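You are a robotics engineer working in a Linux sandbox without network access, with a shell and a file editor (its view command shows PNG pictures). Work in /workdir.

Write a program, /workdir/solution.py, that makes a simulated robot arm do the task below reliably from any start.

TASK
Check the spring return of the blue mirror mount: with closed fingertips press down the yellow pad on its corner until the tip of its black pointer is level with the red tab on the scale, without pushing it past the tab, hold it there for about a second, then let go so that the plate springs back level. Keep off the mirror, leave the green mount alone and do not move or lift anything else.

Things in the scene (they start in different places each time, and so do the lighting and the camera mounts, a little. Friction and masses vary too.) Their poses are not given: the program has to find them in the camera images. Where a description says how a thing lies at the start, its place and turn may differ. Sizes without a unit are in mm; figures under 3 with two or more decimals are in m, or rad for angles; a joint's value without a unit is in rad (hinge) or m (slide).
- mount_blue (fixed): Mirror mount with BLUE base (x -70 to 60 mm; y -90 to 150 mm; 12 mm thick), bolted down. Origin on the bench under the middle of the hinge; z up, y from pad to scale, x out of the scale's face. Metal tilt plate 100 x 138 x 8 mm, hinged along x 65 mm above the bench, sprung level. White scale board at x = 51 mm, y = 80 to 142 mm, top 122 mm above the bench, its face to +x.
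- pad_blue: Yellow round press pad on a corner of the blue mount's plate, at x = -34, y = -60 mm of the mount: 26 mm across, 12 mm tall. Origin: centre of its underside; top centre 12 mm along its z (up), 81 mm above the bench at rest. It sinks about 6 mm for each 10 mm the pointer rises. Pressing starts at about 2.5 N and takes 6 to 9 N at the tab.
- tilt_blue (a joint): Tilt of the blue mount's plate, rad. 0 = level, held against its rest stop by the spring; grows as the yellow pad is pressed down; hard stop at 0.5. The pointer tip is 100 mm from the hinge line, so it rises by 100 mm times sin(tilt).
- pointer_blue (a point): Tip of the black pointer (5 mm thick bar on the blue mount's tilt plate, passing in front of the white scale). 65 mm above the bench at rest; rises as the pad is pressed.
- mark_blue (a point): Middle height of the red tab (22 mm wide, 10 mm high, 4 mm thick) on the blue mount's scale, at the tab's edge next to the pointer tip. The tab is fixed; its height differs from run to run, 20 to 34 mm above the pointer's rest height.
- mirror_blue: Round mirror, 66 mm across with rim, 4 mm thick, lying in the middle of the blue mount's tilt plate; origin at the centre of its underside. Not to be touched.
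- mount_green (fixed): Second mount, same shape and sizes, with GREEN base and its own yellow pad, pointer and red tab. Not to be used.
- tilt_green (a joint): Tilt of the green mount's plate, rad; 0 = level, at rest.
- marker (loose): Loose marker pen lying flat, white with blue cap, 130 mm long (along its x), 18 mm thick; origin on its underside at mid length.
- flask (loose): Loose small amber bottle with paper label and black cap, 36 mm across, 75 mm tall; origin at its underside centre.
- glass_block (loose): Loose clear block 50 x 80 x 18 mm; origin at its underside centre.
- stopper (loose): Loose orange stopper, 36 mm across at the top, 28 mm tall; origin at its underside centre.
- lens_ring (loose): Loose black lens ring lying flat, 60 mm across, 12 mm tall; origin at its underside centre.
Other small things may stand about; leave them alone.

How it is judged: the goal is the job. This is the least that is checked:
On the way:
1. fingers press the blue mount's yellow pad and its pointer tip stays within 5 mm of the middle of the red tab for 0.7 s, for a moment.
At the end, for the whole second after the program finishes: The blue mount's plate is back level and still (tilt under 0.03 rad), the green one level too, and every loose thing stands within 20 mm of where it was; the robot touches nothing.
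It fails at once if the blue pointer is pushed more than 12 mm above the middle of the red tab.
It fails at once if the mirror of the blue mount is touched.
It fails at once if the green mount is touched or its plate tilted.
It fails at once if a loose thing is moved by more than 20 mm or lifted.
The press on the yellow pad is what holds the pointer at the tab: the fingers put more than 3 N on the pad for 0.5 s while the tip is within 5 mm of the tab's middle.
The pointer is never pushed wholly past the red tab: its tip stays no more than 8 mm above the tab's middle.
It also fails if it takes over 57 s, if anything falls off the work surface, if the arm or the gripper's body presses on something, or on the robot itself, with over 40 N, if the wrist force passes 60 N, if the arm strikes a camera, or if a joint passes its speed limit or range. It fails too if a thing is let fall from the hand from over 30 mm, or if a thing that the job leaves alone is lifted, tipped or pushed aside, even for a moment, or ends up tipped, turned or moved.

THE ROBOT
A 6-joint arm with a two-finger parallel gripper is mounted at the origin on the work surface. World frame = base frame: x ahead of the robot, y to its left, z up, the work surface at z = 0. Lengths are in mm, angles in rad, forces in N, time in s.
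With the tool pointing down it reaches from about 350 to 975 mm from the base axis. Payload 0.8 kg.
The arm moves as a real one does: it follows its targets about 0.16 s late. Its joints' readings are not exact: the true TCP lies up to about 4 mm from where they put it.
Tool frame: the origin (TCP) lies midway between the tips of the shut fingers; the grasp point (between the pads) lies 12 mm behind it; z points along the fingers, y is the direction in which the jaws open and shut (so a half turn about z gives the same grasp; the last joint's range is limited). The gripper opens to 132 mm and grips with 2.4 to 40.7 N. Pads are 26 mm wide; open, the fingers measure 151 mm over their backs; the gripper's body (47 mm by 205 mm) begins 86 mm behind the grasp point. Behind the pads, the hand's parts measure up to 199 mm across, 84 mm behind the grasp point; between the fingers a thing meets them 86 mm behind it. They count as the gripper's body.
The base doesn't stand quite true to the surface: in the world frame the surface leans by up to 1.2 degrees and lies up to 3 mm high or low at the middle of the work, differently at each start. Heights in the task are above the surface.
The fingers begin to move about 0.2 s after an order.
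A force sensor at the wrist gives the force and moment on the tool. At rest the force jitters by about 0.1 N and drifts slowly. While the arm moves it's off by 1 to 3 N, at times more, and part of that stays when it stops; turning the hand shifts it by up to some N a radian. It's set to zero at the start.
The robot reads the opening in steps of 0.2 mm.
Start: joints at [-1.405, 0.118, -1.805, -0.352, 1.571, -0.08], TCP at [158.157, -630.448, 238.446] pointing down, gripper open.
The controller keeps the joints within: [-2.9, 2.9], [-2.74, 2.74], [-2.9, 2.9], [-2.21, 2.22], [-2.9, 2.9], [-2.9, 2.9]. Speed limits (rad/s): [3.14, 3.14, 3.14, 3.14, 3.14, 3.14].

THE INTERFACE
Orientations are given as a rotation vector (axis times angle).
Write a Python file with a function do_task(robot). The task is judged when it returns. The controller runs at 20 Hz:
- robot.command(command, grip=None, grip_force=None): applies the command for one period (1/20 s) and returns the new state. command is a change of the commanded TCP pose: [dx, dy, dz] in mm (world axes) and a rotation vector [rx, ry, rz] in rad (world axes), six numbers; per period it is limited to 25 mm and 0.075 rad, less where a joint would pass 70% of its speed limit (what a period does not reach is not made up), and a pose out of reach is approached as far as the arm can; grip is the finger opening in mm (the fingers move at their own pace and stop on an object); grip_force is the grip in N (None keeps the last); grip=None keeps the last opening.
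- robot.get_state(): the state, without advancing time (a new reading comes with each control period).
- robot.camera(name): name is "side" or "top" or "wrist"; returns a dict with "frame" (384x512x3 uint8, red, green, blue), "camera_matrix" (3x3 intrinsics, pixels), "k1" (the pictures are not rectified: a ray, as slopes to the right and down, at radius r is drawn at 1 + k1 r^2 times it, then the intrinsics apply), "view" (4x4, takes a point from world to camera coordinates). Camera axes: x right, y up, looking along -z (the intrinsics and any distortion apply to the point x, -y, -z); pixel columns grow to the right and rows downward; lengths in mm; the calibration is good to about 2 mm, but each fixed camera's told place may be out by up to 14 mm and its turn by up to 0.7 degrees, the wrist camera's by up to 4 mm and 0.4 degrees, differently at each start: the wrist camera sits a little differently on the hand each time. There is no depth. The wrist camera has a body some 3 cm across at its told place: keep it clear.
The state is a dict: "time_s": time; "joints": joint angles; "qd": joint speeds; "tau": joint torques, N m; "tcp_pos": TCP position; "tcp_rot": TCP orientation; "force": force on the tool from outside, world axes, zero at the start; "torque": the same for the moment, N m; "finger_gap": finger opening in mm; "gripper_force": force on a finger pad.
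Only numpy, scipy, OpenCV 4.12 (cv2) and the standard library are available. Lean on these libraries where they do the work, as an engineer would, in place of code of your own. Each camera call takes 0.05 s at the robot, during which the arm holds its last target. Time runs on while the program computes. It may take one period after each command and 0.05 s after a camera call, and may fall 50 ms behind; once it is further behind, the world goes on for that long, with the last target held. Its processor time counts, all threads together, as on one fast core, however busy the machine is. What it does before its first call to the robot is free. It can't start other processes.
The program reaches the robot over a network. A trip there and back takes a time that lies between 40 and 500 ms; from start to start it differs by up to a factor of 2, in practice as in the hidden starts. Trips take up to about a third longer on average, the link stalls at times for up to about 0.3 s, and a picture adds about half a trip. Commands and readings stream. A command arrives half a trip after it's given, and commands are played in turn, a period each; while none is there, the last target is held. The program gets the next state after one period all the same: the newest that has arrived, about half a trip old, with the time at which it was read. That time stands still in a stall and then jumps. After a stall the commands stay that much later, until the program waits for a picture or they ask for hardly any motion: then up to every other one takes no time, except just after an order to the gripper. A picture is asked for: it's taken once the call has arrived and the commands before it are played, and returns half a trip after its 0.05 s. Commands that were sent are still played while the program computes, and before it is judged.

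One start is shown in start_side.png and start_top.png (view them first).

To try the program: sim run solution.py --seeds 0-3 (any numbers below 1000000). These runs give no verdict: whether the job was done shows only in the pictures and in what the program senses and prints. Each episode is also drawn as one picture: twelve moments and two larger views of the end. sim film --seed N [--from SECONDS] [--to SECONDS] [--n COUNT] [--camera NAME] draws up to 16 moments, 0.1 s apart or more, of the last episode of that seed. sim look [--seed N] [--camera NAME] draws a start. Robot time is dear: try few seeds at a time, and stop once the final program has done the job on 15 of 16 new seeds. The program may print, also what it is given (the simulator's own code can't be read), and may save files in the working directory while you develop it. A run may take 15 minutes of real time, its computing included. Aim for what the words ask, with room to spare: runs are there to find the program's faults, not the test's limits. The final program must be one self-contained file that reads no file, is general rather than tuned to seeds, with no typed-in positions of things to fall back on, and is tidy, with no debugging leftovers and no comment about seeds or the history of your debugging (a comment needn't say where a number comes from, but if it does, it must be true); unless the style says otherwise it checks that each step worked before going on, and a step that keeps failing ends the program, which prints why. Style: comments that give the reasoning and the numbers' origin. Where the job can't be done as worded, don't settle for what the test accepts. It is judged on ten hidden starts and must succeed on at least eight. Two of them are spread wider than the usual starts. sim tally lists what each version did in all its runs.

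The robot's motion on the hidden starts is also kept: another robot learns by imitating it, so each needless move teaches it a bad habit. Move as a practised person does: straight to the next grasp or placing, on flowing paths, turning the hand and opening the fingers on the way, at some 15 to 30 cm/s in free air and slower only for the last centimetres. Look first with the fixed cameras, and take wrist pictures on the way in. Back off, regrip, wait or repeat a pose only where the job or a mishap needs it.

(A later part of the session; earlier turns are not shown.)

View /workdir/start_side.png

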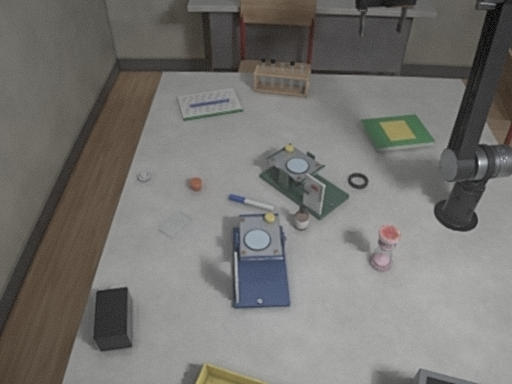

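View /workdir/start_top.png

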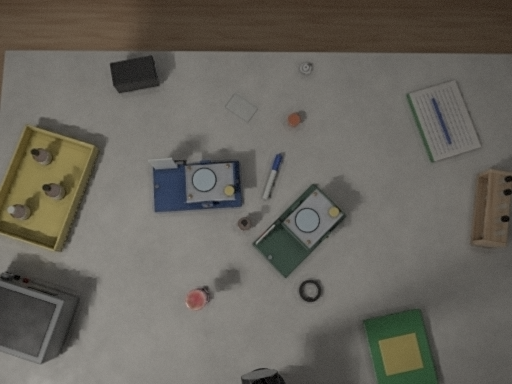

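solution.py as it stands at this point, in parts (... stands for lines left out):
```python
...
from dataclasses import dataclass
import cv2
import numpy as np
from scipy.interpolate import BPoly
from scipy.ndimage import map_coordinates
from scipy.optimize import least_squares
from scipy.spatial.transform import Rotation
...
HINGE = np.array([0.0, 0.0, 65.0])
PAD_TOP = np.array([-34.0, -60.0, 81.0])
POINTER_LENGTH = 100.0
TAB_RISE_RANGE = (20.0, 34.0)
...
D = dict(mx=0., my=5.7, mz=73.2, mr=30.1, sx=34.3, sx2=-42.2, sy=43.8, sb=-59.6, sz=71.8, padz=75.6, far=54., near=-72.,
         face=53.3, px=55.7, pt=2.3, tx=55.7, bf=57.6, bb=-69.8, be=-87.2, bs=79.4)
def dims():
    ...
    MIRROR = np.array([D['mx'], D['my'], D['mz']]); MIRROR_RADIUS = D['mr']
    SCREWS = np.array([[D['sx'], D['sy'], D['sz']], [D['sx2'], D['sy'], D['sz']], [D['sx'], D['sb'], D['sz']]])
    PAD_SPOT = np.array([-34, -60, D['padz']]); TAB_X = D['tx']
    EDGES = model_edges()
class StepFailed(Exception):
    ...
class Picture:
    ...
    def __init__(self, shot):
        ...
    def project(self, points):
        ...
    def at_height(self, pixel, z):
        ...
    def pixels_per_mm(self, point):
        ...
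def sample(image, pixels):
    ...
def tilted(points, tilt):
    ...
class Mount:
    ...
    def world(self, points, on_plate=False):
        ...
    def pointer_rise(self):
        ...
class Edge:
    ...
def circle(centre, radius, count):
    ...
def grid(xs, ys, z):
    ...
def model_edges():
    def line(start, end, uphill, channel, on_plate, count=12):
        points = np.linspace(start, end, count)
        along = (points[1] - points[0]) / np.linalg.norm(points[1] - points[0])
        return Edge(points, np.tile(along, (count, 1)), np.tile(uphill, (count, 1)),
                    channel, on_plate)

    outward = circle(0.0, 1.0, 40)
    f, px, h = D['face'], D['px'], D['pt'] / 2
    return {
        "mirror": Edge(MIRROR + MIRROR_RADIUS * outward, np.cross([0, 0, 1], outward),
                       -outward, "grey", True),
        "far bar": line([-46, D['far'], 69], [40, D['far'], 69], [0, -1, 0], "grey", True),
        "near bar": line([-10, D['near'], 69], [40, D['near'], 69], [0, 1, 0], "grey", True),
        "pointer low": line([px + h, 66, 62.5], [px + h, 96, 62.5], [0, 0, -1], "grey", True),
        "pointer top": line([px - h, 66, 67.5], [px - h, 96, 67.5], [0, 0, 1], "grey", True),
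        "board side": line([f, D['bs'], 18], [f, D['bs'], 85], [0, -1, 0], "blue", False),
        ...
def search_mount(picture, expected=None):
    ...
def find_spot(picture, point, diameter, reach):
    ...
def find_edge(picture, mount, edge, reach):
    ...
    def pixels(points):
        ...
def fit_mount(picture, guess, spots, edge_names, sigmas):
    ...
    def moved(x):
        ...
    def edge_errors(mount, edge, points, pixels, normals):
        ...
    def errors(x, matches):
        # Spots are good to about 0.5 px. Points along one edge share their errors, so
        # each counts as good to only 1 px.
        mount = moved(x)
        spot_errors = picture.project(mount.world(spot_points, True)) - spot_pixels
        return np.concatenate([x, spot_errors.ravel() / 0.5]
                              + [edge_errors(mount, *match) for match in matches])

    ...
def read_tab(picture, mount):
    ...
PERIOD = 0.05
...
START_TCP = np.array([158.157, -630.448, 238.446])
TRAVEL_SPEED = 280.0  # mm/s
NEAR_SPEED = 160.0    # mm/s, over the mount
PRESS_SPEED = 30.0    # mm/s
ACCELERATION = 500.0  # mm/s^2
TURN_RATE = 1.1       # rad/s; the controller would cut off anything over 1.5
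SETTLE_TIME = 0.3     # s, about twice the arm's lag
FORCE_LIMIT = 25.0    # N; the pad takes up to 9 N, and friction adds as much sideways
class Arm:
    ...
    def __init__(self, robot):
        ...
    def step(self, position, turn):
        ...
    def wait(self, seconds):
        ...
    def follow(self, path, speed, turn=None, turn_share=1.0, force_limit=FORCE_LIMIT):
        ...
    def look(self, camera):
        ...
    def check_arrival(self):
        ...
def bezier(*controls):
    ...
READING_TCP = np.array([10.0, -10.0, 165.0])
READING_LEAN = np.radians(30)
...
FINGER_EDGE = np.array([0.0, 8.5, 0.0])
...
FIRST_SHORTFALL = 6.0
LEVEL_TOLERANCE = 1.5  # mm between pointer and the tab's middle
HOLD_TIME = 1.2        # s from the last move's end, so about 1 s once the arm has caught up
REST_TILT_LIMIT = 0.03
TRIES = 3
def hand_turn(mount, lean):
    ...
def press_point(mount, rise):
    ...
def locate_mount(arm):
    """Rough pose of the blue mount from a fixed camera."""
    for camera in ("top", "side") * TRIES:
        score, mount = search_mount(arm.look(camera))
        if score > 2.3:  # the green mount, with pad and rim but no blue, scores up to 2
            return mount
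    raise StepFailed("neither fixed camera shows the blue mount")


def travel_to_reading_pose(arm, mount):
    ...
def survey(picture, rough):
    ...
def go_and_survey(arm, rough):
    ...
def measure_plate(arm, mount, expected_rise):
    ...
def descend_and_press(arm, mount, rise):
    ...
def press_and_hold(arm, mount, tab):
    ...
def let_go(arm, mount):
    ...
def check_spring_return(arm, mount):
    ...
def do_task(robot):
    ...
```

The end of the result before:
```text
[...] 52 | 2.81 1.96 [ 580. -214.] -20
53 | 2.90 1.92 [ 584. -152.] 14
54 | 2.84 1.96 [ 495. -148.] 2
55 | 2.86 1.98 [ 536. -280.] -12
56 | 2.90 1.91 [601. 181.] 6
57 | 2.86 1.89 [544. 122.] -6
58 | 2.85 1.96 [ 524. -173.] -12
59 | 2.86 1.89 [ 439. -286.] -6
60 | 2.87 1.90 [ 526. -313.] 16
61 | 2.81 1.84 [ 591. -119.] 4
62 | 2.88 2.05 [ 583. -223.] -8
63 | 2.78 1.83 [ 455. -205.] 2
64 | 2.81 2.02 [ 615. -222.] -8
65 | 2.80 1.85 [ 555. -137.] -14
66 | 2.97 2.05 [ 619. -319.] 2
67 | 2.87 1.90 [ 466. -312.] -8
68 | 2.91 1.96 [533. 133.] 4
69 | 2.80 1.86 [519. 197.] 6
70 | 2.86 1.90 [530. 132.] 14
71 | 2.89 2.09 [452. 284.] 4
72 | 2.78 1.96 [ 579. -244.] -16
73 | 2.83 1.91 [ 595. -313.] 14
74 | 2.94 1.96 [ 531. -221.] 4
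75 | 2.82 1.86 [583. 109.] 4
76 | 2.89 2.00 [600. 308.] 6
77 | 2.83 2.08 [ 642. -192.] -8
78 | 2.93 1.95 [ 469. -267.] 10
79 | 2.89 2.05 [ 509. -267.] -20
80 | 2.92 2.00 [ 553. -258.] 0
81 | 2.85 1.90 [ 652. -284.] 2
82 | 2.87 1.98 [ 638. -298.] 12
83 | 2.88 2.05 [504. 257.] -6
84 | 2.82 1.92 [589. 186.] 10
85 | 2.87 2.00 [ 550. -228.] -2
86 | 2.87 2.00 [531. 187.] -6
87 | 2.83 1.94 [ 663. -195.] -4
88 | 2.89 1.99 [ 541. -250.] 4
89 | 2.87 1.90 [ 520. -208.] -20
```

```bash
cd /workdir; sed -i 's/score > 2.3:/score > 2.4:/' solution.py; cat solution.py rec.txt > dev.py; sim run dev.py --seeds 15,20,37,50,76 | grep -v drawn
```

```text
seed 15: ran (12.02 s, 0.05 s of it while the program computed)
  peaks (forces smoothed over 0.04 s; joint_speed as a share of its limit): {'wrist_N': 11.76, 'joint_speed': 0.46}
  printed:
    [605. 214.  -3.] [ -0.2   0.4 -16.1] [1.  0.7 0.8 0.8 0.5 0.6 1.  1.  1.  1. ] [14.5   0.16] [-0.1 -0.8  0.1]
    asked 29.0 rise 27.6 [-6.4 -1.5  8.2] [0.3 0.6 1.5]
    asked 36.4 rise 35.8 [-7.1 -1.7  9.8] [0.3 0.5 1.6]
    Done: tab at 35.0 mm, pointer held at 35.8 mm, plate back at 0.009 rad.
    d/r217928570.pkl
seed 20: ran (9.99 s, 0.06 s of it while the program computed)
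  peaks (forces smoothed over 0.04 s; joint_speed as a share of its limit): {'wrist_N': 8.33, 'joint_speed': 0.43}
  printed:
    [ 511. -378.    1.] [-2.1 -0.7  0.6] [1.  0.1 1.  0.9 0.9 0.7 1.  1.  1.  1. ] [13.75  0.19] [-3.2 -4.1  0.3]
    asked 21.9 rise 22.5 [-3.5  3.2  5.7] [-0.  -0.6  0.9]
    asked 27.2 rise 26.4 [-3.9  3.6  6.7] [ 0.  -0.6  1.2]
    Done: tab at 27.9 mm, pointer held at 26.4 mm, plate back at 0.013 rad.
    d/r217926260.pkl
seed 37: ran (11.9 s, 0.09 s of it while the program computed)
  peaks (forces smoothed over 0.04 s; joint_speed as a share of its limit): {'wrist_N': 9.68, 'joint_speed': 0.49}
  printed:
    [ 661. -221.   -4.] [-1.9 -0.4  6.5] [1.  0.6 1.  0.6 0.8 0.8 1.  0.8 1.  1. ] [12.5   0.24] [-0.8 -2.1  0.2]
    asked 26.2 rise 27.3 [-4.2  2.1  7.4] [ 1.3 -0.5  2.6]
    asked 31.2 rise 30.6 [-4.7  2.2  7.9] [ 1.8 -0.9  3.4]
    asked 32.8 rise 31.3 [-4.2  2.2  7.9] [ 2.1 -1.1  3.8]
    Done: tab at 32.2 mm, pointer held at 31.3 mm, plate back at 0.005 rad.
    d/r217928176.pkl
seed 50: ran (12.05 s, 0.07 s of it while the program computed)
  peaks (forces smoothed over 0.04 s; joint_speed as a share of its limit): {'wrist_N': 8.5, 'joint_speed': 0.49}
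  printed:
    [525. 228.  -5.] [-0.7  0.3 15.7] [1.  0.5 1.  0.6 1.  0.4 1.  1.  1.  1. ] [14.5   0.22] [-0.1 -0.2 -0. ]
    asked 23.8 rise 23.8 [-3.8 -0.7  6.1] [0.5 0.5 0.8]
    asked 29.7 rise 28.9 [-4.7 -1.2  6.9] [0.4 0.6 1. ]
    Done: tab at 29.8 mm, pointer held at 28.9 mm, plate back at 0.014 rad.
    d/r217928632.pkl
seed 76: ran (12.23 s, 0.05 s of it while the program computed)
  peaks (forces smoothed over 0.04 s; joint_speed as a share of its limit): {'wrist_N': 8.32, 'joint_speed': 0.49}
  printed:
    [572. 305.  -3.] [-1.6 -0.4  7.3] [1.  0.2 1.  0.6 0.5 0.2 1.  1.  1.  1. ] [13.25  0.18] [ 2.7 -5.8 -0.1]
    asked 17.4 rise 15.6 [-3.9 -1.5  5.3] [0.3 0.4 0.9]
    asked 25.2 rise 23.0 [-4.7 -2.   6.7] [0.4 0.4 1.1]
    Done: tab at 23.4 mm, pointer held at 23.0 mm, plate back at 0.018 rad.
    d/r217935810.pkl
5 run
```

```bash
cd /workdir; python3 - <<'E'
import pickle,cv2,numpy as np
np.set_printoptions(precision=2,suppress=True,linewidth=200)
rows=[]
for f in('d/r217928570.pkl','d/r217926260.pkl','d/r217928176.pkl','d/r217928632.pkl','d/r217935810.pkl'):
    L=pickle.load(open(f,'rb'));P=L['pics']
    rows.append(np.hstack([P[k][1]['frame'][:300] for k in (1,-2,-1)]))
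    cmd=np.array([158.157,-630.448,238.446])+np.cumsum([c[:3] for c,s in L['log']],0)
    print([(p[0],p[3],round(p[2]['time_s'],2)) for p in P])
    if f in('d/r217928176.pkl','d/r217935810.pkl'):
      for i in list(range(P[1][3]-12,len(cmd),2)): s=L['log'][i][1];print(i,round(s['time_s'],2),cmd[i],s['tcp_pos'],s['force'])
cv2.imwrite('v.png',np.vstack(rows)[...,::-1])
E
```

View /workdir/v.png

```text
[('top', 0, 0.17), ('wrist', 88, 4.85), ('wrist', 137, 7.58), ('wrist', 150, 8.47), ('wrist', 189, 10.68)]
[('top', 0, 0.21), ('wrist', 52, 3.12), ('wrist', 98, 5.68), ('wrist', 110, 6.56), ('wrist', 146, 8.63)]
[('top', 0, 0.19), ('wrist', 68, 3.95), ('wrist', 117, 6.74), ('wrist', 129, 7.62), ('wrist', 139, 8.38), ('wrist', 176, 10.53)]
56 3.11 [ 681.13 -229.02  167.7 ] [ 632.61 -260.83  186.35] [ 0.85 -0.89 -0.29]
58 3.22 [ 685.22 -225.89  166.02] [ 651.57 -245.54  179.6 ] [-0.08  1.33 -1.39]
60 3.33 [ 687.47 -224.16  165.1 ] [ 667.61 -232.05  173.69] [-0.54  1.6   1.56]
62 3.43 [ 687.7  -223.98  165.  ] [ 677.93 -223.65  170.12] [ 0.4  -0.66 -0.32]
64 3.53 [ 687.7  -223.98  165.  ] [ 684.81 -217.39  167.51] [0.43 1.45 0.21]
66 3.63 [ 687.7  -223.98  165.  ] [ 686.68 -220.72  166.05] [0.53 0.65 0.  ]
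68 4.03 [ 687.39 -224.29  164.85] [ 687.44 -224.31  164.99] [ 1.36 -1.32  0.16]
70 4.12 [ 685.51 -226.19  163.95] [ 687.44 -224.23  164.87] [ 0.28  0.02 -0.3 ]
72 4.22 [ 680.74 -231.    161.6 ] [ 686.77 -226.33  164.9 ] [-1.02 -0.24  0.16]
74 4.33 [ 672.58 -239.23  157.25] [ 688.43 -227.7   164.8 ] [ 0.95 -0.17  0.25]
76 4.42 [ 662.64 -249.29  151.16] [ 689.11 -225.86  162.6 ] [ 0.18 -0.44  0.09]
78 4.52 [ 652.8  -259.31  143.65] [ 686.48 -224.69  158.51] [0.69 0.31 0.4 ]
80 4.62 [ 643.92 -268.46  134.13] [ 681.55 -227.02  154.91] [0.78 1.93 0.94]
82 4.72 [ 637.66 -275.11  122.85] [ 672.48 -240.03  150.62] [2.22 0.18 1.74]
84 4.83 [ 634.72 -278.44  112.28] [ 660.79 -255.06  143.21] [1.39 0.79 1.33]
86 4.92 [ 633.63 -279.86  103.84] [ 650.72 -268.72  136.01] [-1.11  0.33  1.75]
88 5.03 [ 633.26 -280.48   97.46] [ 643.73 -272.7   123.29] [ 0.52  1.97 -0.35]
90 5.13 [ 633.14 -280.79   92.71] [ 637.99 -278.17  113.45] [ 0.03 -0.09  0.06]
92 5.23 [ 633.11 -280.96   89.14] [ 637.65 -281.16  110.46] [-0.08  0.02  0.12]
94 5.33 [ 633.11 -281.08   86.09] [ 638.   -279.89  104.83] [ 0.19 -0.29  0.5 ]
96 5.43 [ 633.13 -281.19   83.09] [ 635.04 -280.25   96.67] [0.15 0.06 0.05]
98 5.53 [ 633.15 -281.29   80.09] [ 634.76 -280.5    92.19] [ 0.44 -0.78  0.32]
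100 5.62 [ 633.24 -281.94   77.19] [ 634.18 -280.86   88.74] [-0.1  -0.24  0.79]
102 5.71 [ 633.34 -282.73   74.3 ] [ 633.64 -281.04   85.13] [ 0.02 -0.55 -0.16]
104 5.82 [ 633.43 -283.36   71.37] [ 633.64 -281.52   82.45] [-2.09  1.26  3.  ]
106 5.93 [ 633.49 -283.83   68.41] [ 633.75 -282.36   79.21] [-2.61  1.82  3.37]
108 6.03 [ 633.53 -284.1    65.9 ] [ 633.82 -282.98   76.24] [-3.7   1.73  4.36]
110 6.12 [ 633.55 -284.16   65.11] [ 633.87 -283.43   73.44] [-4.3   1.88  5.77]
112 6.23 [ 633.55 -284.16   65.11] [ 633.93 -283.76   70.39] [-5.21  1.99  6.76]
114 6.33 [ 633.55 -284.16   65.11] [ 634.14 -284.04   68.43] [-4.35  2.54  6.9 ]
116 6.43 [ 633.55 -284.16   65.11] [ 634.8  -284.6    68.18] [-4.18  1.84  7.45]
118 6.82 [ 633.55 -284.2    64.2 ] [ 634.81 -284.62   67.68] [-4.28  2.14  7.32]
120 6.94 [ 633.57 -284.26   62.56] [ 634.81 -284.62   67.68] [-4.43  2.15  7.37]
122 7.04 [ 633.57 -284.27   62.32] [ 634.82 -284.63   67.55] [-4.5   2.21  7.48]
124 7.14 [ 633.57 -284.27   62.32] [ 635.3  -285.05   67.03] [-4.23  2.52  7.77]
126 7.24 [ 633.57 -284.27   62.32] [ 635.39 -285.15   66.26] [-4.23  2.36  7.91]
128 7.34 [ 633.57 -284.27   62.32] [ 635.4  -285.14   65.9 ] [-4.52  2.2   8.13]
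130 7.71 [ 633.57 -284.28   61.82] [ 635.4  -285.15   65.75] [-4.52  2.1   7.97]
132 7.82 [ 633.58 -284.28   61.41] [ 635.4  -285.15   65.75] [-4.51  2.09  7.87]
134 7.89 [ 633.58 -284.28   61.41] [ 635.42 -285.16   65.77] [-4.73  2.27  8.06]
136 8.0 [ 633.58 -284.28   61.41] [ 635.65 -285.38   65.6 ] [-3.91  1.96  8.09]
138 8.12 [ 633.58 -284.28   61.41] [ 635.64 -285.37   65.27] [-3.88  2.22  8.07]
140 8.49 [ 633.58 -284.28   61.41] [ 635.64 -285.37   65.17] [-4.27  2.07  8.13]
142 8.57 [ 633.58 -284.28   61.41] [ 635.64 -285.37   65.17] [-4.1   2.08  8.04]
144 8.69 [ 633.58 -284.28   61.41] [ 635.64 -285.37   65.17] [-4.23  2.05  7.95]
146 8.77 [ 633.58 -284.28   61.41] [ 635.64 -285.37   65.18] [-4.1   2.11  8.05]
148 8.89 [ 633.58 -284.28   61.41] [ 635.64 -285.37   65.17] [-4.04  2.07  8.02]
150 8.99 [ 633.58 -284.28   61.41] [ 635.64 -285.37   65.17] [-4.08  2.04  7.9 ]
152 9.07 [ 633.57 -284.27   61.71] [ 635.64 -285.37   65.17] [-4.02  2.11  7.93]
154 9.19 [ 633.55 -284.19   64.34] [ 635.64 -285.37   65.17] [-4.03  2.12  7.85]
156 9.28 [ 633.51 -284.01   69.77] [ 635.64 -285.37   65.18] [-3.97  2.09  7.9 ]
158 9.39 [ 633.46 -283.82   75.77] [ 635.64 -285.37   65.17] [-4.02  2.17  7.87]
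160 9.49 [ 633.4  -283.59   82.72] [ 635.61 -285.36   65.2 ] [-3.28  1.78  7.65]
162 9.58 [ 633.31 -283.25   93.28] [ 635.55 -285.33   66.98] [-0.84  0.36  6.82]
164 9.68 [ 633.22 -282.88  104.62] [ 635.48 -285.08   71.4 ] [ 1.99 -0.84  5.29]
166 9.79 [ 633.16 -282.66  111.54] [ 635.2  -284.21   77.57] [ 3.5  -2.21  3.59]
168 9.88 [ 633.14 -282.58  113.91] [ 632.19 -282.02   83.36] [ 2.64 -0.5   1.35]
170 9.98 [ 633.14 -282.57  114.16] [ 625.53 -280.75   87.1 ] [-0.31 -0.1  -1.38]
172 10.09 [ 633.14 -282.57  114.16] [ 629.36 -282.39  101.38] [1.1  0.53 0.62]
174 10.18 [ 633.14 -282.57  114.16] [ 631.7  -283.33  109.25] [ 0.68 -0.24  0.52]
[('top', 0, 0.23), ('wrist', 86, 4.93), ('wrist', 132, 7.62), ('wrist', 144, 8.57), ('wrist', 179, 10.66)]
[('top', 0, 0.2), ('wrist', 94, 5.26), ('wrist', 140, 7.88), ('wrist', 153, 8.82), ('wrist', 188, 10.85)]
82 4.4 [583.78 301.84 167.05] [556.82 244.64 179.42] [-0.15  0.05  1.39]
84 4.5 [586.13 306.98 165.85] [565.86 265.37 175.08] [ 0.21  0.98 -0.64]
86 4.59 [587.65 310.31 165.09] [572.16 281.34 171.73] [-0.63  0.24 -0.28]
88 4.69 [587.82 310.68 165.  ] [576.4  295.65 169.11] [-1.36 -0.2  -0.59]
90 4.78 [587.82 310.68 165.  ] [579.09 306.16 167.65] [ 0.18 -1.09 -0.77]
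92 4.9 [587.82 310.68 165.  ] [583.51 311.07 166.25] [0.11 0.27 0.19]
94 5.32 [587.58 310.32 164.86] [589.42 307.62 165.01] [-0.54 -0.45  0.17]
96 5.42 [586.09 308.08 163.98] [588.75 308.88 164.97] [-0.6  -0.18 -0.27]
98 5.46 [582.34 302.42 161.67] [588.53 308.92 165.  ] [-0.58 -0.96 -0.1 ]
100 5.58 [575.98 292.79 157.44] [588.59 309.37 164.96] [-0.19 -0.16 -0.17]
102 5.71 [568.37 281.25 151.62] [590.71 309.29 163.91] [ 0.75 -0.24 -0.11]
104 5.78 [560.75 269.63 144.38] [588.19 306.85 161.58] [ 0.89 -0.13 -0.95]
106 5.91 [553.72 258.82 135.05] [582.03 298.6  157.53] [ 0.92  0.26 -0.36]
108 6.0 [548.7  250.9  123.85] [576.06 290.32 153.95] [ 0.32  0.06 -0.85]
110 6.12 [546.31 246.93 113.23] [567.19 278.56 146.97] [2.06 0.37 0.02]
112 6.2 [545.44 245.29 104.71] [560.73 270.31 140.19] [-0.58  1.3   0.1 ]
114 6.28 [545.15 244.6   98.25] [554.77 262.92 131.72] [-0.94  0.21 -0.44]
116 6.4 [545.06 244.27  93.45] [549.12 255.51 119.17] [-0.72 -1.2  -0.68]
118 6.49 [545.04 244.1   89.84] [546.79 252.19 111.94] [-1.18 -0.27 -0.34]
120 6.6 [545.04 243.98  86.79] [548.06 251.05 108.21] [ 0.02 -0.6   0.62]
122 6.72 [545.06 243.89  83.79] [545.7  248.88  99.26] [ 0.3   1.13 -0.05]
124 6.79 [545.08 243.8   80.79] [545.46 247.11  94.94] [-0.29  0.1  -0.15]
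126 6.91 [545.17 243.19  77.88] [545.45 245.79  90.55] [ 0.73 -0.09  0.  ]
128 6.91 [545.29 242.41  74.99] [545.45 245.79  90.55] [ 0.73 -0.09  0.  ]
130 6.91 [545.38 241.81  72.16] [545.45 245.79  90.55] [ 0.73 -0.09  0.  ]
132 7.19 [545.42 241.55  70.66] [545.06 243.86  81.14] [-0.16  0.12  0.53]
134 7.3 [545.42 241.53  70.55] [545.17 243.72  79.65] [-0.04 -0.06  0.15]
136 7.42 [545.42 241.53  70.55] [545.52 243.4   78.22] [-2.04 -0.39  3.64]
138 7.49 [545.42 241.53  70.55] [545.61 242.91  76.36] [-3.04 -1.07  4.18]
140 7.92 [545.42 241.51  70.34] [545.76 241.91  71.38] [-3.86 -1.52  5.28]
142 8.01 [545.46 241.29  68.46] [545.76 241.91  71.35] [-3.83 -1.4   5.48]
144 8.13 [545.5  241.07  66.52] [545.76 241.9   71.31] [-3.87 -1.39  5.64]
146 8.21 [545.5  241.04  66.28] [545.77 241.88  71.14] [-4.22 -1.5   5.83]
148 8.32 [545.5  241.04  66.28] [545.81 241.72  69.98] [-4.22 -1.89  6.09]
150 8.42 [545.5  241.04  66.28] [545.84 241.55  68.49] [-4.61 -1.71  6.56]
152 8.53 [545.5  241.04  66.28] [545.85 241.48  67.69] [-4.65 -1.77  6.79]
154 8.9 [545.5  241.04  66.28] [545.87 241.46  67.39] [-4.66 -1.97  6.74]
156 9.03 [545.5  241.04  66.28] [545.87 241.46  67.39] [-4.8  -2.04  6.76]
158 9.08 [545.5  241.04  66.28] [545.87 241.45  67.39] [-4.7  -1.96  6.74]
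160 9.22 [545.5  241.04  66.28] [545.87 241.46  67.39] [-4.74 -1.98  6.75]
162 9.32 [545.5  241.04  66.28] [545.87 241.46  67.39] [-4.85 -2.07  6.65]
164 9.42 [545.5  241.04  66.28] [545.87 241.46  67.39] [-4.77 -1.95  6.78]
166 9.52 [545.49 241.08  67.4 ] [545.87 241.46  67.39] [-4.61 -2.13  6.73]
168 9.59 [545.46 241.2   71.7 ] [545.87 241.46  67.39] [-4.82 -1.96  6.74]
170 9.71 [545.41 241.36  77.75] [545.87 241.46  67.39] [-4.64 -2.03  6.82]
172 9.82 [545.34 241.59  85.79] [545.85 241.45  67.38] [-4.27 -1.91  6.79]
174 9.88 [545.24 241.92  97.49] [545.8  241.46  67.66] [-2.34 -0.92  5.85]
176 10.02 [545.16 242.21 107.86] [545.54 242.08  72.74] [1.85 0.98 4.04]
178 10.11 [545.12 242.36 113.29] [543.7  241.97  78.25] [1.73 1.62 2.22]
180 10.21 [545.1  242.4  114.67] [538.59 237.97  82.95] [-1.34 -1.21 -1.95]
182 10.31 [545.1  242.4  114.73] [541.5  238.85  96.06] [-0.39 -0.17 -1.44]
184 10.43 [545.1  242.4  114.73] [545.23 240.22 109.11] [ 0.44 -0.98  1.16]
186 10.52 [545.1  242.4  114.73] [544.65 240.44 111.67] [ 0.36 -0.53  0.15]
```

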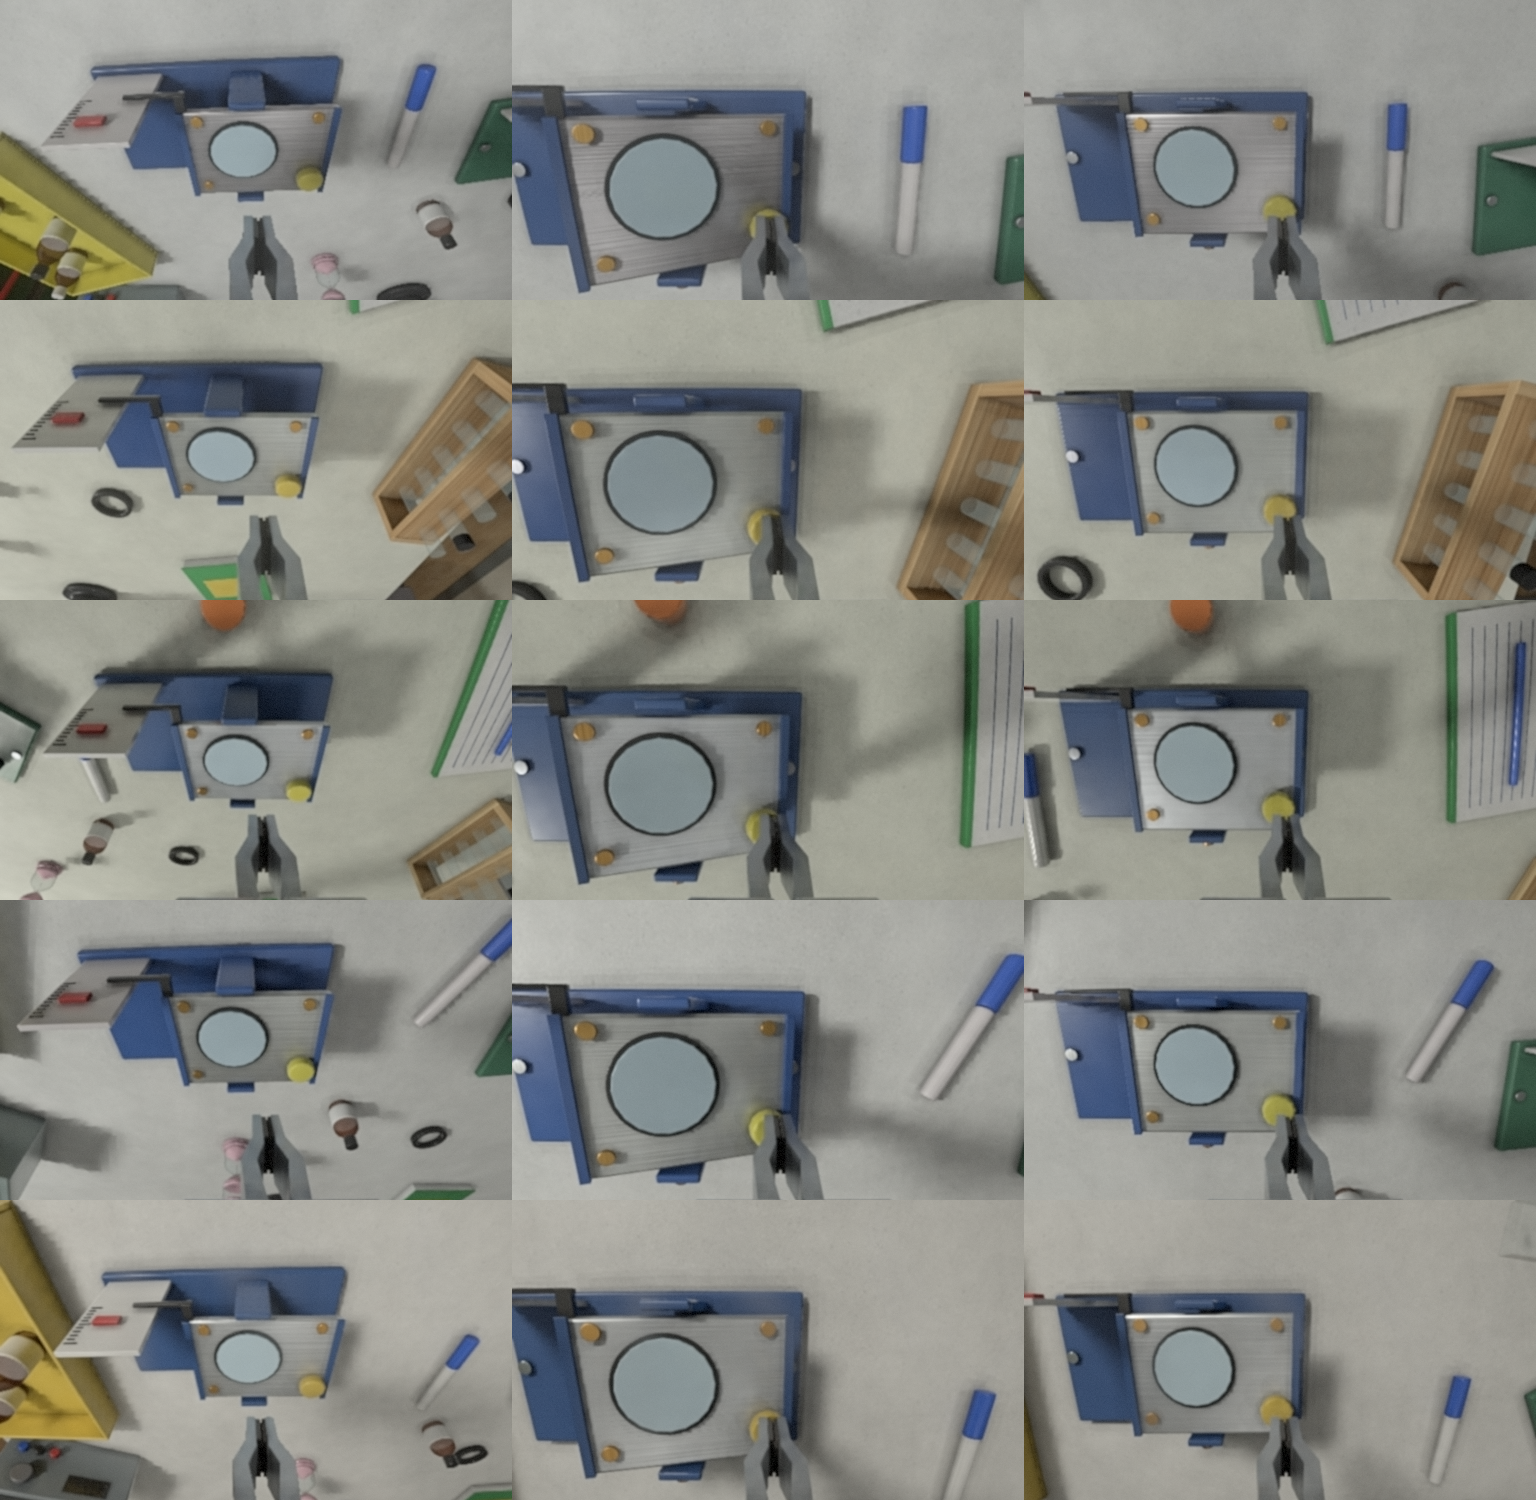

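```bash
cd /workdir; cat > ba2.py <<'E'
import pickle,glob,sys,numpy as np,cv2,time,solution as S
from solution import *
from scipy.sparse import lil_matrix
np.set_printoptions(precision=2,suppress=True,linewidth=200)
FREE=len(sys.argv)>1
files=sorted(glob.glob('d/r*.pkl'))
def load():
    V=[];G=[]
    for si,f in enumerate(files):
        P=pickle.load(open(f,'rb'))['pics'];W=[Picture(p[1]) for p in P if p[0]=='wrist']
        sc,g=search_mount(Picture(P[0][1]));M,tab=survey(W[0],g);G.append(M);V.append((si,W[0],M,list(S.EDGES),False))
        o=[]
        for j in (-2,-1):
            m=fit_mount(W[j],Mount(M.turn,M.origin,tab/100 if j==-2 else 0),[(s,10) for s in S.SCREWS],['mirror','near bar'],np.array([.002,.004,.004,4,4,4,.2]))
            V.append((si,W[j],m,['mirror','near bar'],j==-2));o.append(m.pointer_rise)
        print(si,M.turn.as_rotvec()*57.3,tab,np.array(o))
    return V,G
keys=[k for k in S.D if k!='tx'];D0=dict(S.D)
sig={k:2 for k in keys};sig.update(bs=.7,padz=1,face=1,mz=.5,mr=.3,px=1)
for it in range(2):
    V,G=load();ns=len(G);nk=len(keys)
    idx=[[np.array([np.argmin(np.linalg.norm(e.points-q,axis=1)) for q in pts],int) for e,pts,_,_ in v[2].matches] for v in V]
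    K0=V[0][1].matrix.copy();k0=V[0][1].distortion.copy()
    o1=nk+4;o2=o1+6*ns
    def res(x,parts=False):
        S.D.update(zip(keys,x[:nk]));S.dims();r=[np.r_[[(S.D[k]-D0[k])/sig[k] for k in keys],x[nk:o1]/(np.array([3,3,3,.01])*(1 if FREE else 1e-3))]];R=[]
        for i,(si,p,m,names,tl) in enumerate(V):
            p.matrix=K0+[[x[nk],0,x[nk+1]],[0,x[nk],x[nk+2]],[0,0,0]];p.distortion=k0+[x[nk+3],0,0,0]
            d=x[o2+7*i:o2+7*i+7];q=[d[:3]/.002,d[3:6]/1.5,[0 if tl else d[6]/1e-4]];t=d[6];d=d[:6]+x[o1+6*si:o1+6*si+6]
            M=Mount(G[si].turn*Rotation.from_rotvec(d[:3]),G[si].origin+d[3:],t)
            q.append(M.turn.apply([0,0,1])[:2]/.02)
            for P,(_,u) in zip(list(S.SCREWS)+[S.PAD_SPOT],m.seen): q.append((p.project(M.world(P,True))-u)/.3)
            for n,ix,(e,pts,px,nr) in zip(names,idx[i],m.matches): q.append(((p.project(M.world(S.EDGES[n].points[ix],e.on_plate))-px)*nr).sum(1)/.8)
            r.append(np.concatenate(q));R.append(q)
        return (r,R) if parts else np.concatenate(r)
    x0=np.r_[[S.D[k] for k in keys],np.zeros(4+6*ns),np.concatenate([[0]*6+[v[2].tilt*v[4]] for v in V])]
    r,_=res(x0,True);sp=lil_matrix((sum(map(len,r)),len(x0)));sp[:,:o1]=1;a=len(r[0])
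    for i,v in enumerate(V): b=a+len(r[i+1]);sp[a:b,o1+6*v[0]:o1+6*v[0]+6]=1;sp[a:b,o2+7*i:o2+7*i+7]=1;a=b
    from scipy.optimize._numdiff import approx_derivative,group_columns
    gr=group_columns(sp)
    s=least_squares(res,x0,jac=lambda x:approx_derivative(res,x,'2-point',sparsity=(sp,gr)).toarray(),loss='soft_l1',x_scale='jac',max_nfev=25);r,R=res(s.x,True)
    print(s.cost,{k:round(float(v),1) for k,v in S.D.items()},s.x[nk:o1]*[1,1,1,100])
    for q,v in zip(R,V):
        if len(v[3])>3: print(np.concatenate(q[4:8])*.3,np.array([np.median(a)*.8 if len(a) else 0 for a in q[8:]]))
    for q,v in zip(R,V):
        if len(v[3])<3: print(np.concatenate(q[4:7])*.3,np.array([np.median(a)*.8 if len(a) else 0 for a in q[7:]]))
    if FREE: break
if not FREE: load()
E
python3 ba2.py; python3 ba2.py free | grep mx
```

```text
0 [-0.39  0.27 15.  ] 28.75 [28.    2.11]
1 [ -0.49  -0.2  -14.42] 25.0 [25.12 -0.98]
2 [-2.15 -0.75  0.56] 27.875 [26.48  1.33]
3 [-1.88 -0.37  6.48] 32.25 [31.26  0.47]
4 [ -0.2    0.35 -16.15] 35.0 [35.84  0.93]
5 [-0.69  0.32 15.7 ] 29.75 [28.91  1.4 ]
6 [-1.63 -0.37  7.27] 23.375 [23.04  1.76]
236.75581102246872 {'mx': -0.1, 'my': 5.3, 'mz': 72.8, 'mr': 30.1, 'sx': 34.1, 'sx2': -42.5, 'sy': 43.5, 'sb': -60.3, 'sz': 71.3, 'padz': 75.7, 'far': 53.4, 'near': -72.7, 'face': 53.5, 'px': 55.8, 'pt': 1.9, 'tx': 55.7, 'bf': 57.5, 'bb': -67.5, 'be': -88.6, 'bs': 77.7} [-0.  0. -0.  0.]
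[-0.51 -0.21 -0.42 -0.1   0.19 -0.39  0.08 -0.18] [ 0.11  0.86 -0.26 -0.45 -0.   -0.21 -0.01  0.24  0.04  0.19]
[-0.05  0.06  0.08  0.    0.07  0.18  0.03  0.17] [ 0.16 -1.65  0.32  0.56  0.27  0.64 -0.43 -0.34 -0.08 -0.34]
[ 0.4   0.01  0.35 -0.19 -0.33  0.46  0.12 -0.13] [ 0.06 -1.82  0.13  0.03  0.27 -0.3  -0.17 -0.25 -0.06 -0.11]
[-0.43  0.14 -0.25  0.16  0.19 -0.03 -0.14 -0.45] [-0.18  0.3   0.19 -0.14  0.11  0.33 -0.23 -0.11 -0.29 -0.02]
[-0.24 -0.17 -0.08  0.04 -0.08  0.03  0.09  0.2 ] [ 0.02  0.27 -0.25 -0.7  -0.51  0.1   0.11  0.1   0.1   0.12]
[-0.07 -0.05  0.06  0.   -0.13 -0.    0.44  0.09] [ 0.1  -0.67 -0.06 -0.31  0.07 -0.45  0.22  0.24  0.14  0.11]
[-0.35 -0.29 -0.18  0.07  0.06  0.06 -0.26  0.06] [ 0.08  0.87  0.01 -0.16 -0.29 -0.6   0.01 -0.05  0.16 -0.38]
[-0.22 -0.08  0.01 -0.03  0.16 -0.06] [0.14 0.26]
[ 0.02 -0.14 -0.02 -0.31 -0.09 -0.05] [-0.   -0.12]
[-0.14  0.14  0.03  0.15 -0.16  0.07] [ 0.11 -0.15]
[-0.17  0.12 -0.06  0.12  0.08 -0.03] [-0.02  0.21]
[ 0.12  0.01  0.16 -0.04  0.37  0.08] [-0.12  0.4 ]
[ 0.06  0.    0.1  -0.04 -0.1   0.03] [-0.05 -0.12]
[0.18 0.17 0.12 0.05 0.14 0.07] [-0.11 -0.02]
[-0.01  0.04  0.08  0.03 -0.14  0.05] [-0.06 -0.05]
[ 0.11  0.09 -0.01 -0.02 -0.08  0.01] [-0.   -0.19]
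[ 0.03 -0.1  -0.04  0.05 -0.44  0.03] [ 0.02 -0.21]
[ 0.09  0.05  0.1  -0.06  0.63  0.02] [-0.1   1.05]
[-0.1   0.03 -0.03 -0.08 -0.23 -0.09] [ 0.02 -0.12]
[-0.07 -0.03  0.02 -0.05  0.07 -0.08] [-0.04  0.  ]
[ 0.23 -0.14  0.19  0.06 -0.05 -0.13] [-0.01 -0.12]
0 [ 0.28  0.56 14.89] 28.125 [27.33  1.46]
1 [  0.21  -0.1  -14.55] 24.375 [24.75 -1.75]
2 [-1.24 -0.53  0.28] 27.25 [25.91  0.49]
3 [-1.21 -0.09  6.33] 31.875 [30.94 -0.14]
4 [  0.5    0.51 -16.28] 34.5 [35.47  0.43]
5 [ 0.15  0.52 15.49] 28.75 [27.63  0.62]
6 [-0.89 -0.18  7.06] 22.875 [22.62  1.14]
227.406291008172 {'mx': -0.1, 'my': 5.3, 'mz': 72.8, 'mr': 30.1, 'sx': 34.1, 'sx2': -42.4, 'sy': 43.5, 'sb': -60.3, 'sz': 71.2, 'padz': 75.7, 'far': 53.7, 'near': -72.7, 'face': 53.5, 'px': 55.8, 'pt': 2.0, 'tx': 55.7, 'bf': 57.5, 'bb': -67.5, 'be': -88.6, 'bs': 77.7} [-0.  0. -0.  0.]
[-0.47 -0.18 -0.37 -0.1   0.19 -0.4   0.11 -0.18] [ 0.11  0.69 -0.25 -0.45  0.06 -0.19  0.08  0.31  0.25  0.48]
[-0.07  0.07  0.05  0.02  0.03  0.16  0.    0.18] [ 0.24 -1.72  0.28  0.61  0.25  0.7  -0.42 -0.26 -0.16 -0.29]
[ 0.26  0.03  0.24 -0.12 -0.33  0.43  0.11 -0.1 ] [ 0.06 -0.84  0.03  0.05  0.08 -0.47 -0.21 -0.2  -0.02 -0.18]
[-0.42  0.1  -0.24  0.15  0.18 -0.09 -0.13 -0.44] [-0.2   0.29  0.25  0.11 -0.01  0.53 -0.26 -0.22 -0.28 -0.06]
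[-0.16 -0.19 -0.03  0.03 -0.06  0.03  0.12  0.22] [ 0.02  0.09 -0.1  -0.54 -0.22  0.25  0.26  0.04  0.13  0.13]
[-0.04 -0.01  0.07 -0.01 -0.12  0.01  0.42  0.07] [ 0.22 -1.04  0.   -0.46  0.09 -0.31  0.16  0.23 -0.06  0.3 ]
[-0.31 -0.28 -0.19  0.03  0.04  0.06 -0.3   0.03] [ 0.02  0.77 -0.02 -0.29 -0.36 -0.85 -0.05  0.04  0.17 -0.36]
[-0.22 -0.07  0.01 -0.02  0.14 -0.06] [0.15 0.14]
[ 0.02 -0.13 -0.01 -0.31 -0.1  -0.05] [ 0.  -0.2]
[-0.14  0.13  0.02  0.15 -0.17  0.06] [ 0.05 -0.16]
[-0.18  0.1  -0.09  0.12  0.08 -0.05] [-0.04  0.29]
[ 0.13  0.04  0.16 -0.01  0.35  0.1 ] [-0.02  0.3 ]
[ 0.05  0.02  0.1  -0.04 -0.11  0.05] [-0.02 -0.06]
[0.2  0.14 0.11 0.05 0.15 0.05] [-0.06 -0.01]
[ 0.01  0.04  0.07  0.04 -0.12  0.03] [-0.02 -0.04]
[ 0.12  0.06 -0.02  0.01 -0.08 -0.01] [ 0.01 -0.23]
[ 0.05 -0.1  -0.03  0.04 -0.43  0.02] [ 0.   -0.21]
[ 0.08  0.01  0.12 -0.12  0.86  0.02] [-0.12  0.93]
[-0.11  0.04 -0.02 -0.08 -0.2  -0.07] [ 0.02 -0.1 ]
[-0.08 -0.03  0.02 -0.06  0.09 -0.07] [0.03 0.04]
[ 0.18 -0.13  0.15  0.07 -0.05 -0.09] [ 0.07 -0.18]
0 [ 0.3   0.54 14.88] 28.0 [27.33  1.59]
1 [  0.18  -0.12 -14.51] 24.25 [24.88 -1.65]
2 [-1.25 -0.54  0.29] 27.0 [25.96  0.54]
3 [-1.18 -0.1   6.31] 31.875 [30.91  0.09]
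4 [  0.55   0.48 -16.31] 34.5 [35.38  0.44]
5 [ 0.14  0.51 15.5 ] 28.75 [27.68  0.68]
6 [-0.9  -0.19  7.06] 22.75 [22.69  1.24]
235.24559390711485 {'mx': -0.2, 'my': 5.4, 'mz': 72.8, 'mr': 30.2, 'sx': 34.1, 'sx2': -42.6, 'sy': 43.6, 'sb': -60.4, 'sz': 71.3, 'padz': 75.9, 'far': 53.6, 'near': -72.9, 'face': 53.6, 'px': 55.9, 'pt': 1.9, 'tx': 55.7, 'bf': 57.6, 'bb': -67.5, 'be': -88.7, 'bs': 77.8} [-0.72  0.66 -0.64  0.35]
```

```bash
cd /workdir; python3 - <<'E'
s=open('solution.py').read()
a=s.index("D = dict(");b=s.index("def dims")
s=s[:a]+"""D = dict(mx=-.1, my=5.3, mz=72.8, mr=30.1, sx=34.1, sx2=-42.4, sy=43.5, sb=-60.3, sz=71.2, padz=75.7, far=53.7, near=-72.7,
         face=53.5, px=55.8, pt=2., tx=55.7, bf=57.5, bb=-67.5, be=-88.6, bs=77.7)
SW=[.5]
"""+s[b:]
s=s.replace("spot_errors.ravel() / 0.5","spot_errors.ravel() / SW[0]")
open('solution.py','w').write(s)
E
cat > var.py <<'E'
import pickle,glob,sys,numpy as np,cv2,time,solution as S
from solution import *
np.set_printoptions(precision=1,suppress=True,linewidth=200)
data=[]
for f in sorted(glob.glob('d/r*.pkl')):
    P=pickle.load(open(f,'rb'))['pics'];W=[Picture(p[1]) for p in P if p[0]=='wrist']
    sc,g=search_mount(Picture(P[0][1]));data.append((W,search_mount(W[0],g)[1],[p[2] for p in P if p[0]=='wrist']))
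A=list(EDGES)
for drop,pe,sw in [([],['near bar'],.5),(['far bar'],['near bar'],.5),(['far bar'],['near bar'],.25),(['far bar'],[],.25),(['far bar','near bar'],[],.25),(['far bar','board side'],['near bar'],.25),(['far bar','board side','near bar'],[],.25),(['far bar','board side','near bar'],[],.5)]:
    S.SW[0]=sw;o=[]
    for W,g,st in data:
        M=fit_mount(W[0],g,[(s,10) for s in SCREWS]+[(PAD_SPOT,26)],[n for n in A if n not in drop],np.array([.012,.012,.1,20,20,20,1e-4]));tab=read_tab(W[0],M)
        f=lambda p,t:fit_mount(p,Mount(M.turn,M.origin,t),[(s,10) for s in SCREWS],['mirror']+pe,np.array([.002,.004,.004,4,4,4,.2])).pointer_rise
        o.append((f(W[-1],0),f(W[-2],tab/100),tab,M.turn.as_rotvec()[0]*57.3))
    o=np.array(o);print(drop,pe,sw,'\n  ',o[:,0],round(o[:,0].std(),2),o[:,1],o[:,2],o[:,3])
# finger line
for W,g,st in data:
  o=[]
  for p,s in list(zip(W,st))[::max(1,len(W)-2)]:
    T=Rotation.from_rotvec(s['tcp_rot']);ys=np.arange(-16,16.1,.25)
    pts=np.array([[(10,y,z) for z in range(-24,-5,2)] for y in ys])
    pr=sample(p.grey,p.project(pts@T.as_matrix().T+s['tcp_pos'])).mean(1)
    from scipy.ndimage import uniform_filter1d
    pr=uniform_filter1d(pr,13);c=np.minimum(pr[:-44],pr[44:])-pr[22:-22];o+=[ys[22:-22][c.argmax()],c.max()]
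  print(np.array(o))
E
python3 var.py
```

```text
[] ['near bar'] 0.5 
   [ 1.7 -1.7  0.6  0.   0.6  0.6  1.4] 1.03 [27.6 24.9 26.1 31.1 35.6 28.3 22.8] [28.  24.2 27.2 31.9 34.5 28.8 22.8] [ 0.3  0.2 -1.2 -1.2  0.5  0.2 -0.9]
['far bar'] ['near bar'] 0.5 
   [ 1.8 -1.4  0.7 -0.1  0.6  0.6  1.4] 0.97 [27.4 25.  26.  31.  35.6 28.2 22.8] [28.2 24.2 27.2 31.9 34.5 28.6 23. ] [ 0.4  0.2 -1.2 -1.1  0.5  0.2 -1. ]
['far bar'] ['near bar'] 0.25 
   [ 1.8 -1.7  0.6  0.3  0.2  0.4  1.3] 1.05 [27.8 24.7 26.5 31.1 35.4 29.  22.8] [28.  24.2 27.1 32.  34.4 28.8 22.9] [ 0.4  0.3 -1.1 -1.2  0.6  0.3 -0.9]
['far bar'] [] 0.25 
   [ 1.6 -1.1  0.7  0.  -0.6 -0.3  1.4] 0.93 [27.9 24.1 26.8 31.7 35.3 29.8 23.2] [28.  24.2 27.1 32.  34.4 28.8 22.9] [ 0.4  0.3 -1.1 -1.2  0.6  0.3 -0.9]
['far bar', 'near bar'] [] 0.25 
   [ 1.5 -1.2  0.8  0.  -0.6 -0.3  1.4] 0.94 [27.9 24.1 26.9 31.7 35.3 29.8 23.2] [28.  24.2 27.  32.  34.4 28.8 22.9] [ 0.4  0.3 -1.2 -1.2  0.6  0.3 -0.9]
['far bar', 'board side'] ['near bar'] 0.25 
   [ 1.9 -1.6  0.6  0.3  0.3  0.3  1.3] 1.0 [27.8 24.8 26.3 31.2 35.4 29.  22.8] [28.  24.5 27.  32.1 34.4 28.5 22.8] [ 0.4  0.3 -1.  -1.3  0.7  0.4 -0.8]
['far bar', 'board side', 'near bar'] [] 0.25 
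   [ 1.5 -1.   0.6  0.1 -0.5 -0.5  1.3] 0.9 [28.  24.2 26.8 31.8 35.2 29.8 23.1] [28.  24.5 27.  32.1 34.4 28.5 22.8] [ 0.5  0.3 -1.1 -1.2  0.7  0.4 -0.8]
['far bar', 'board side', 'near bar'] [] 0.5 
   [ 1.1 -0.7  0.6 -0.2 -0.2 -0.1  1. ] 0.62 [27.6 24.1 26.9 31.9 35.2 29.9 23. ] [28.2 24.5 27.  32.  34.5 28.6 22.9] [ 0.4  0.2 -1.2 -1.1  0.6  0.3 -0.8]
[-0.8 35.4 -0.2 20.2]
[ 2.  53.2  2.  35.5]
[-1.2 53.6  2.8 27. ]
[ 5.2 61.4  1.8 24.9]
[-0.8 48.3 -1.  40.4]
[ 4.5 68.2  4.5 25.7]
[-1.5 59.1  0.5 39.8]
```

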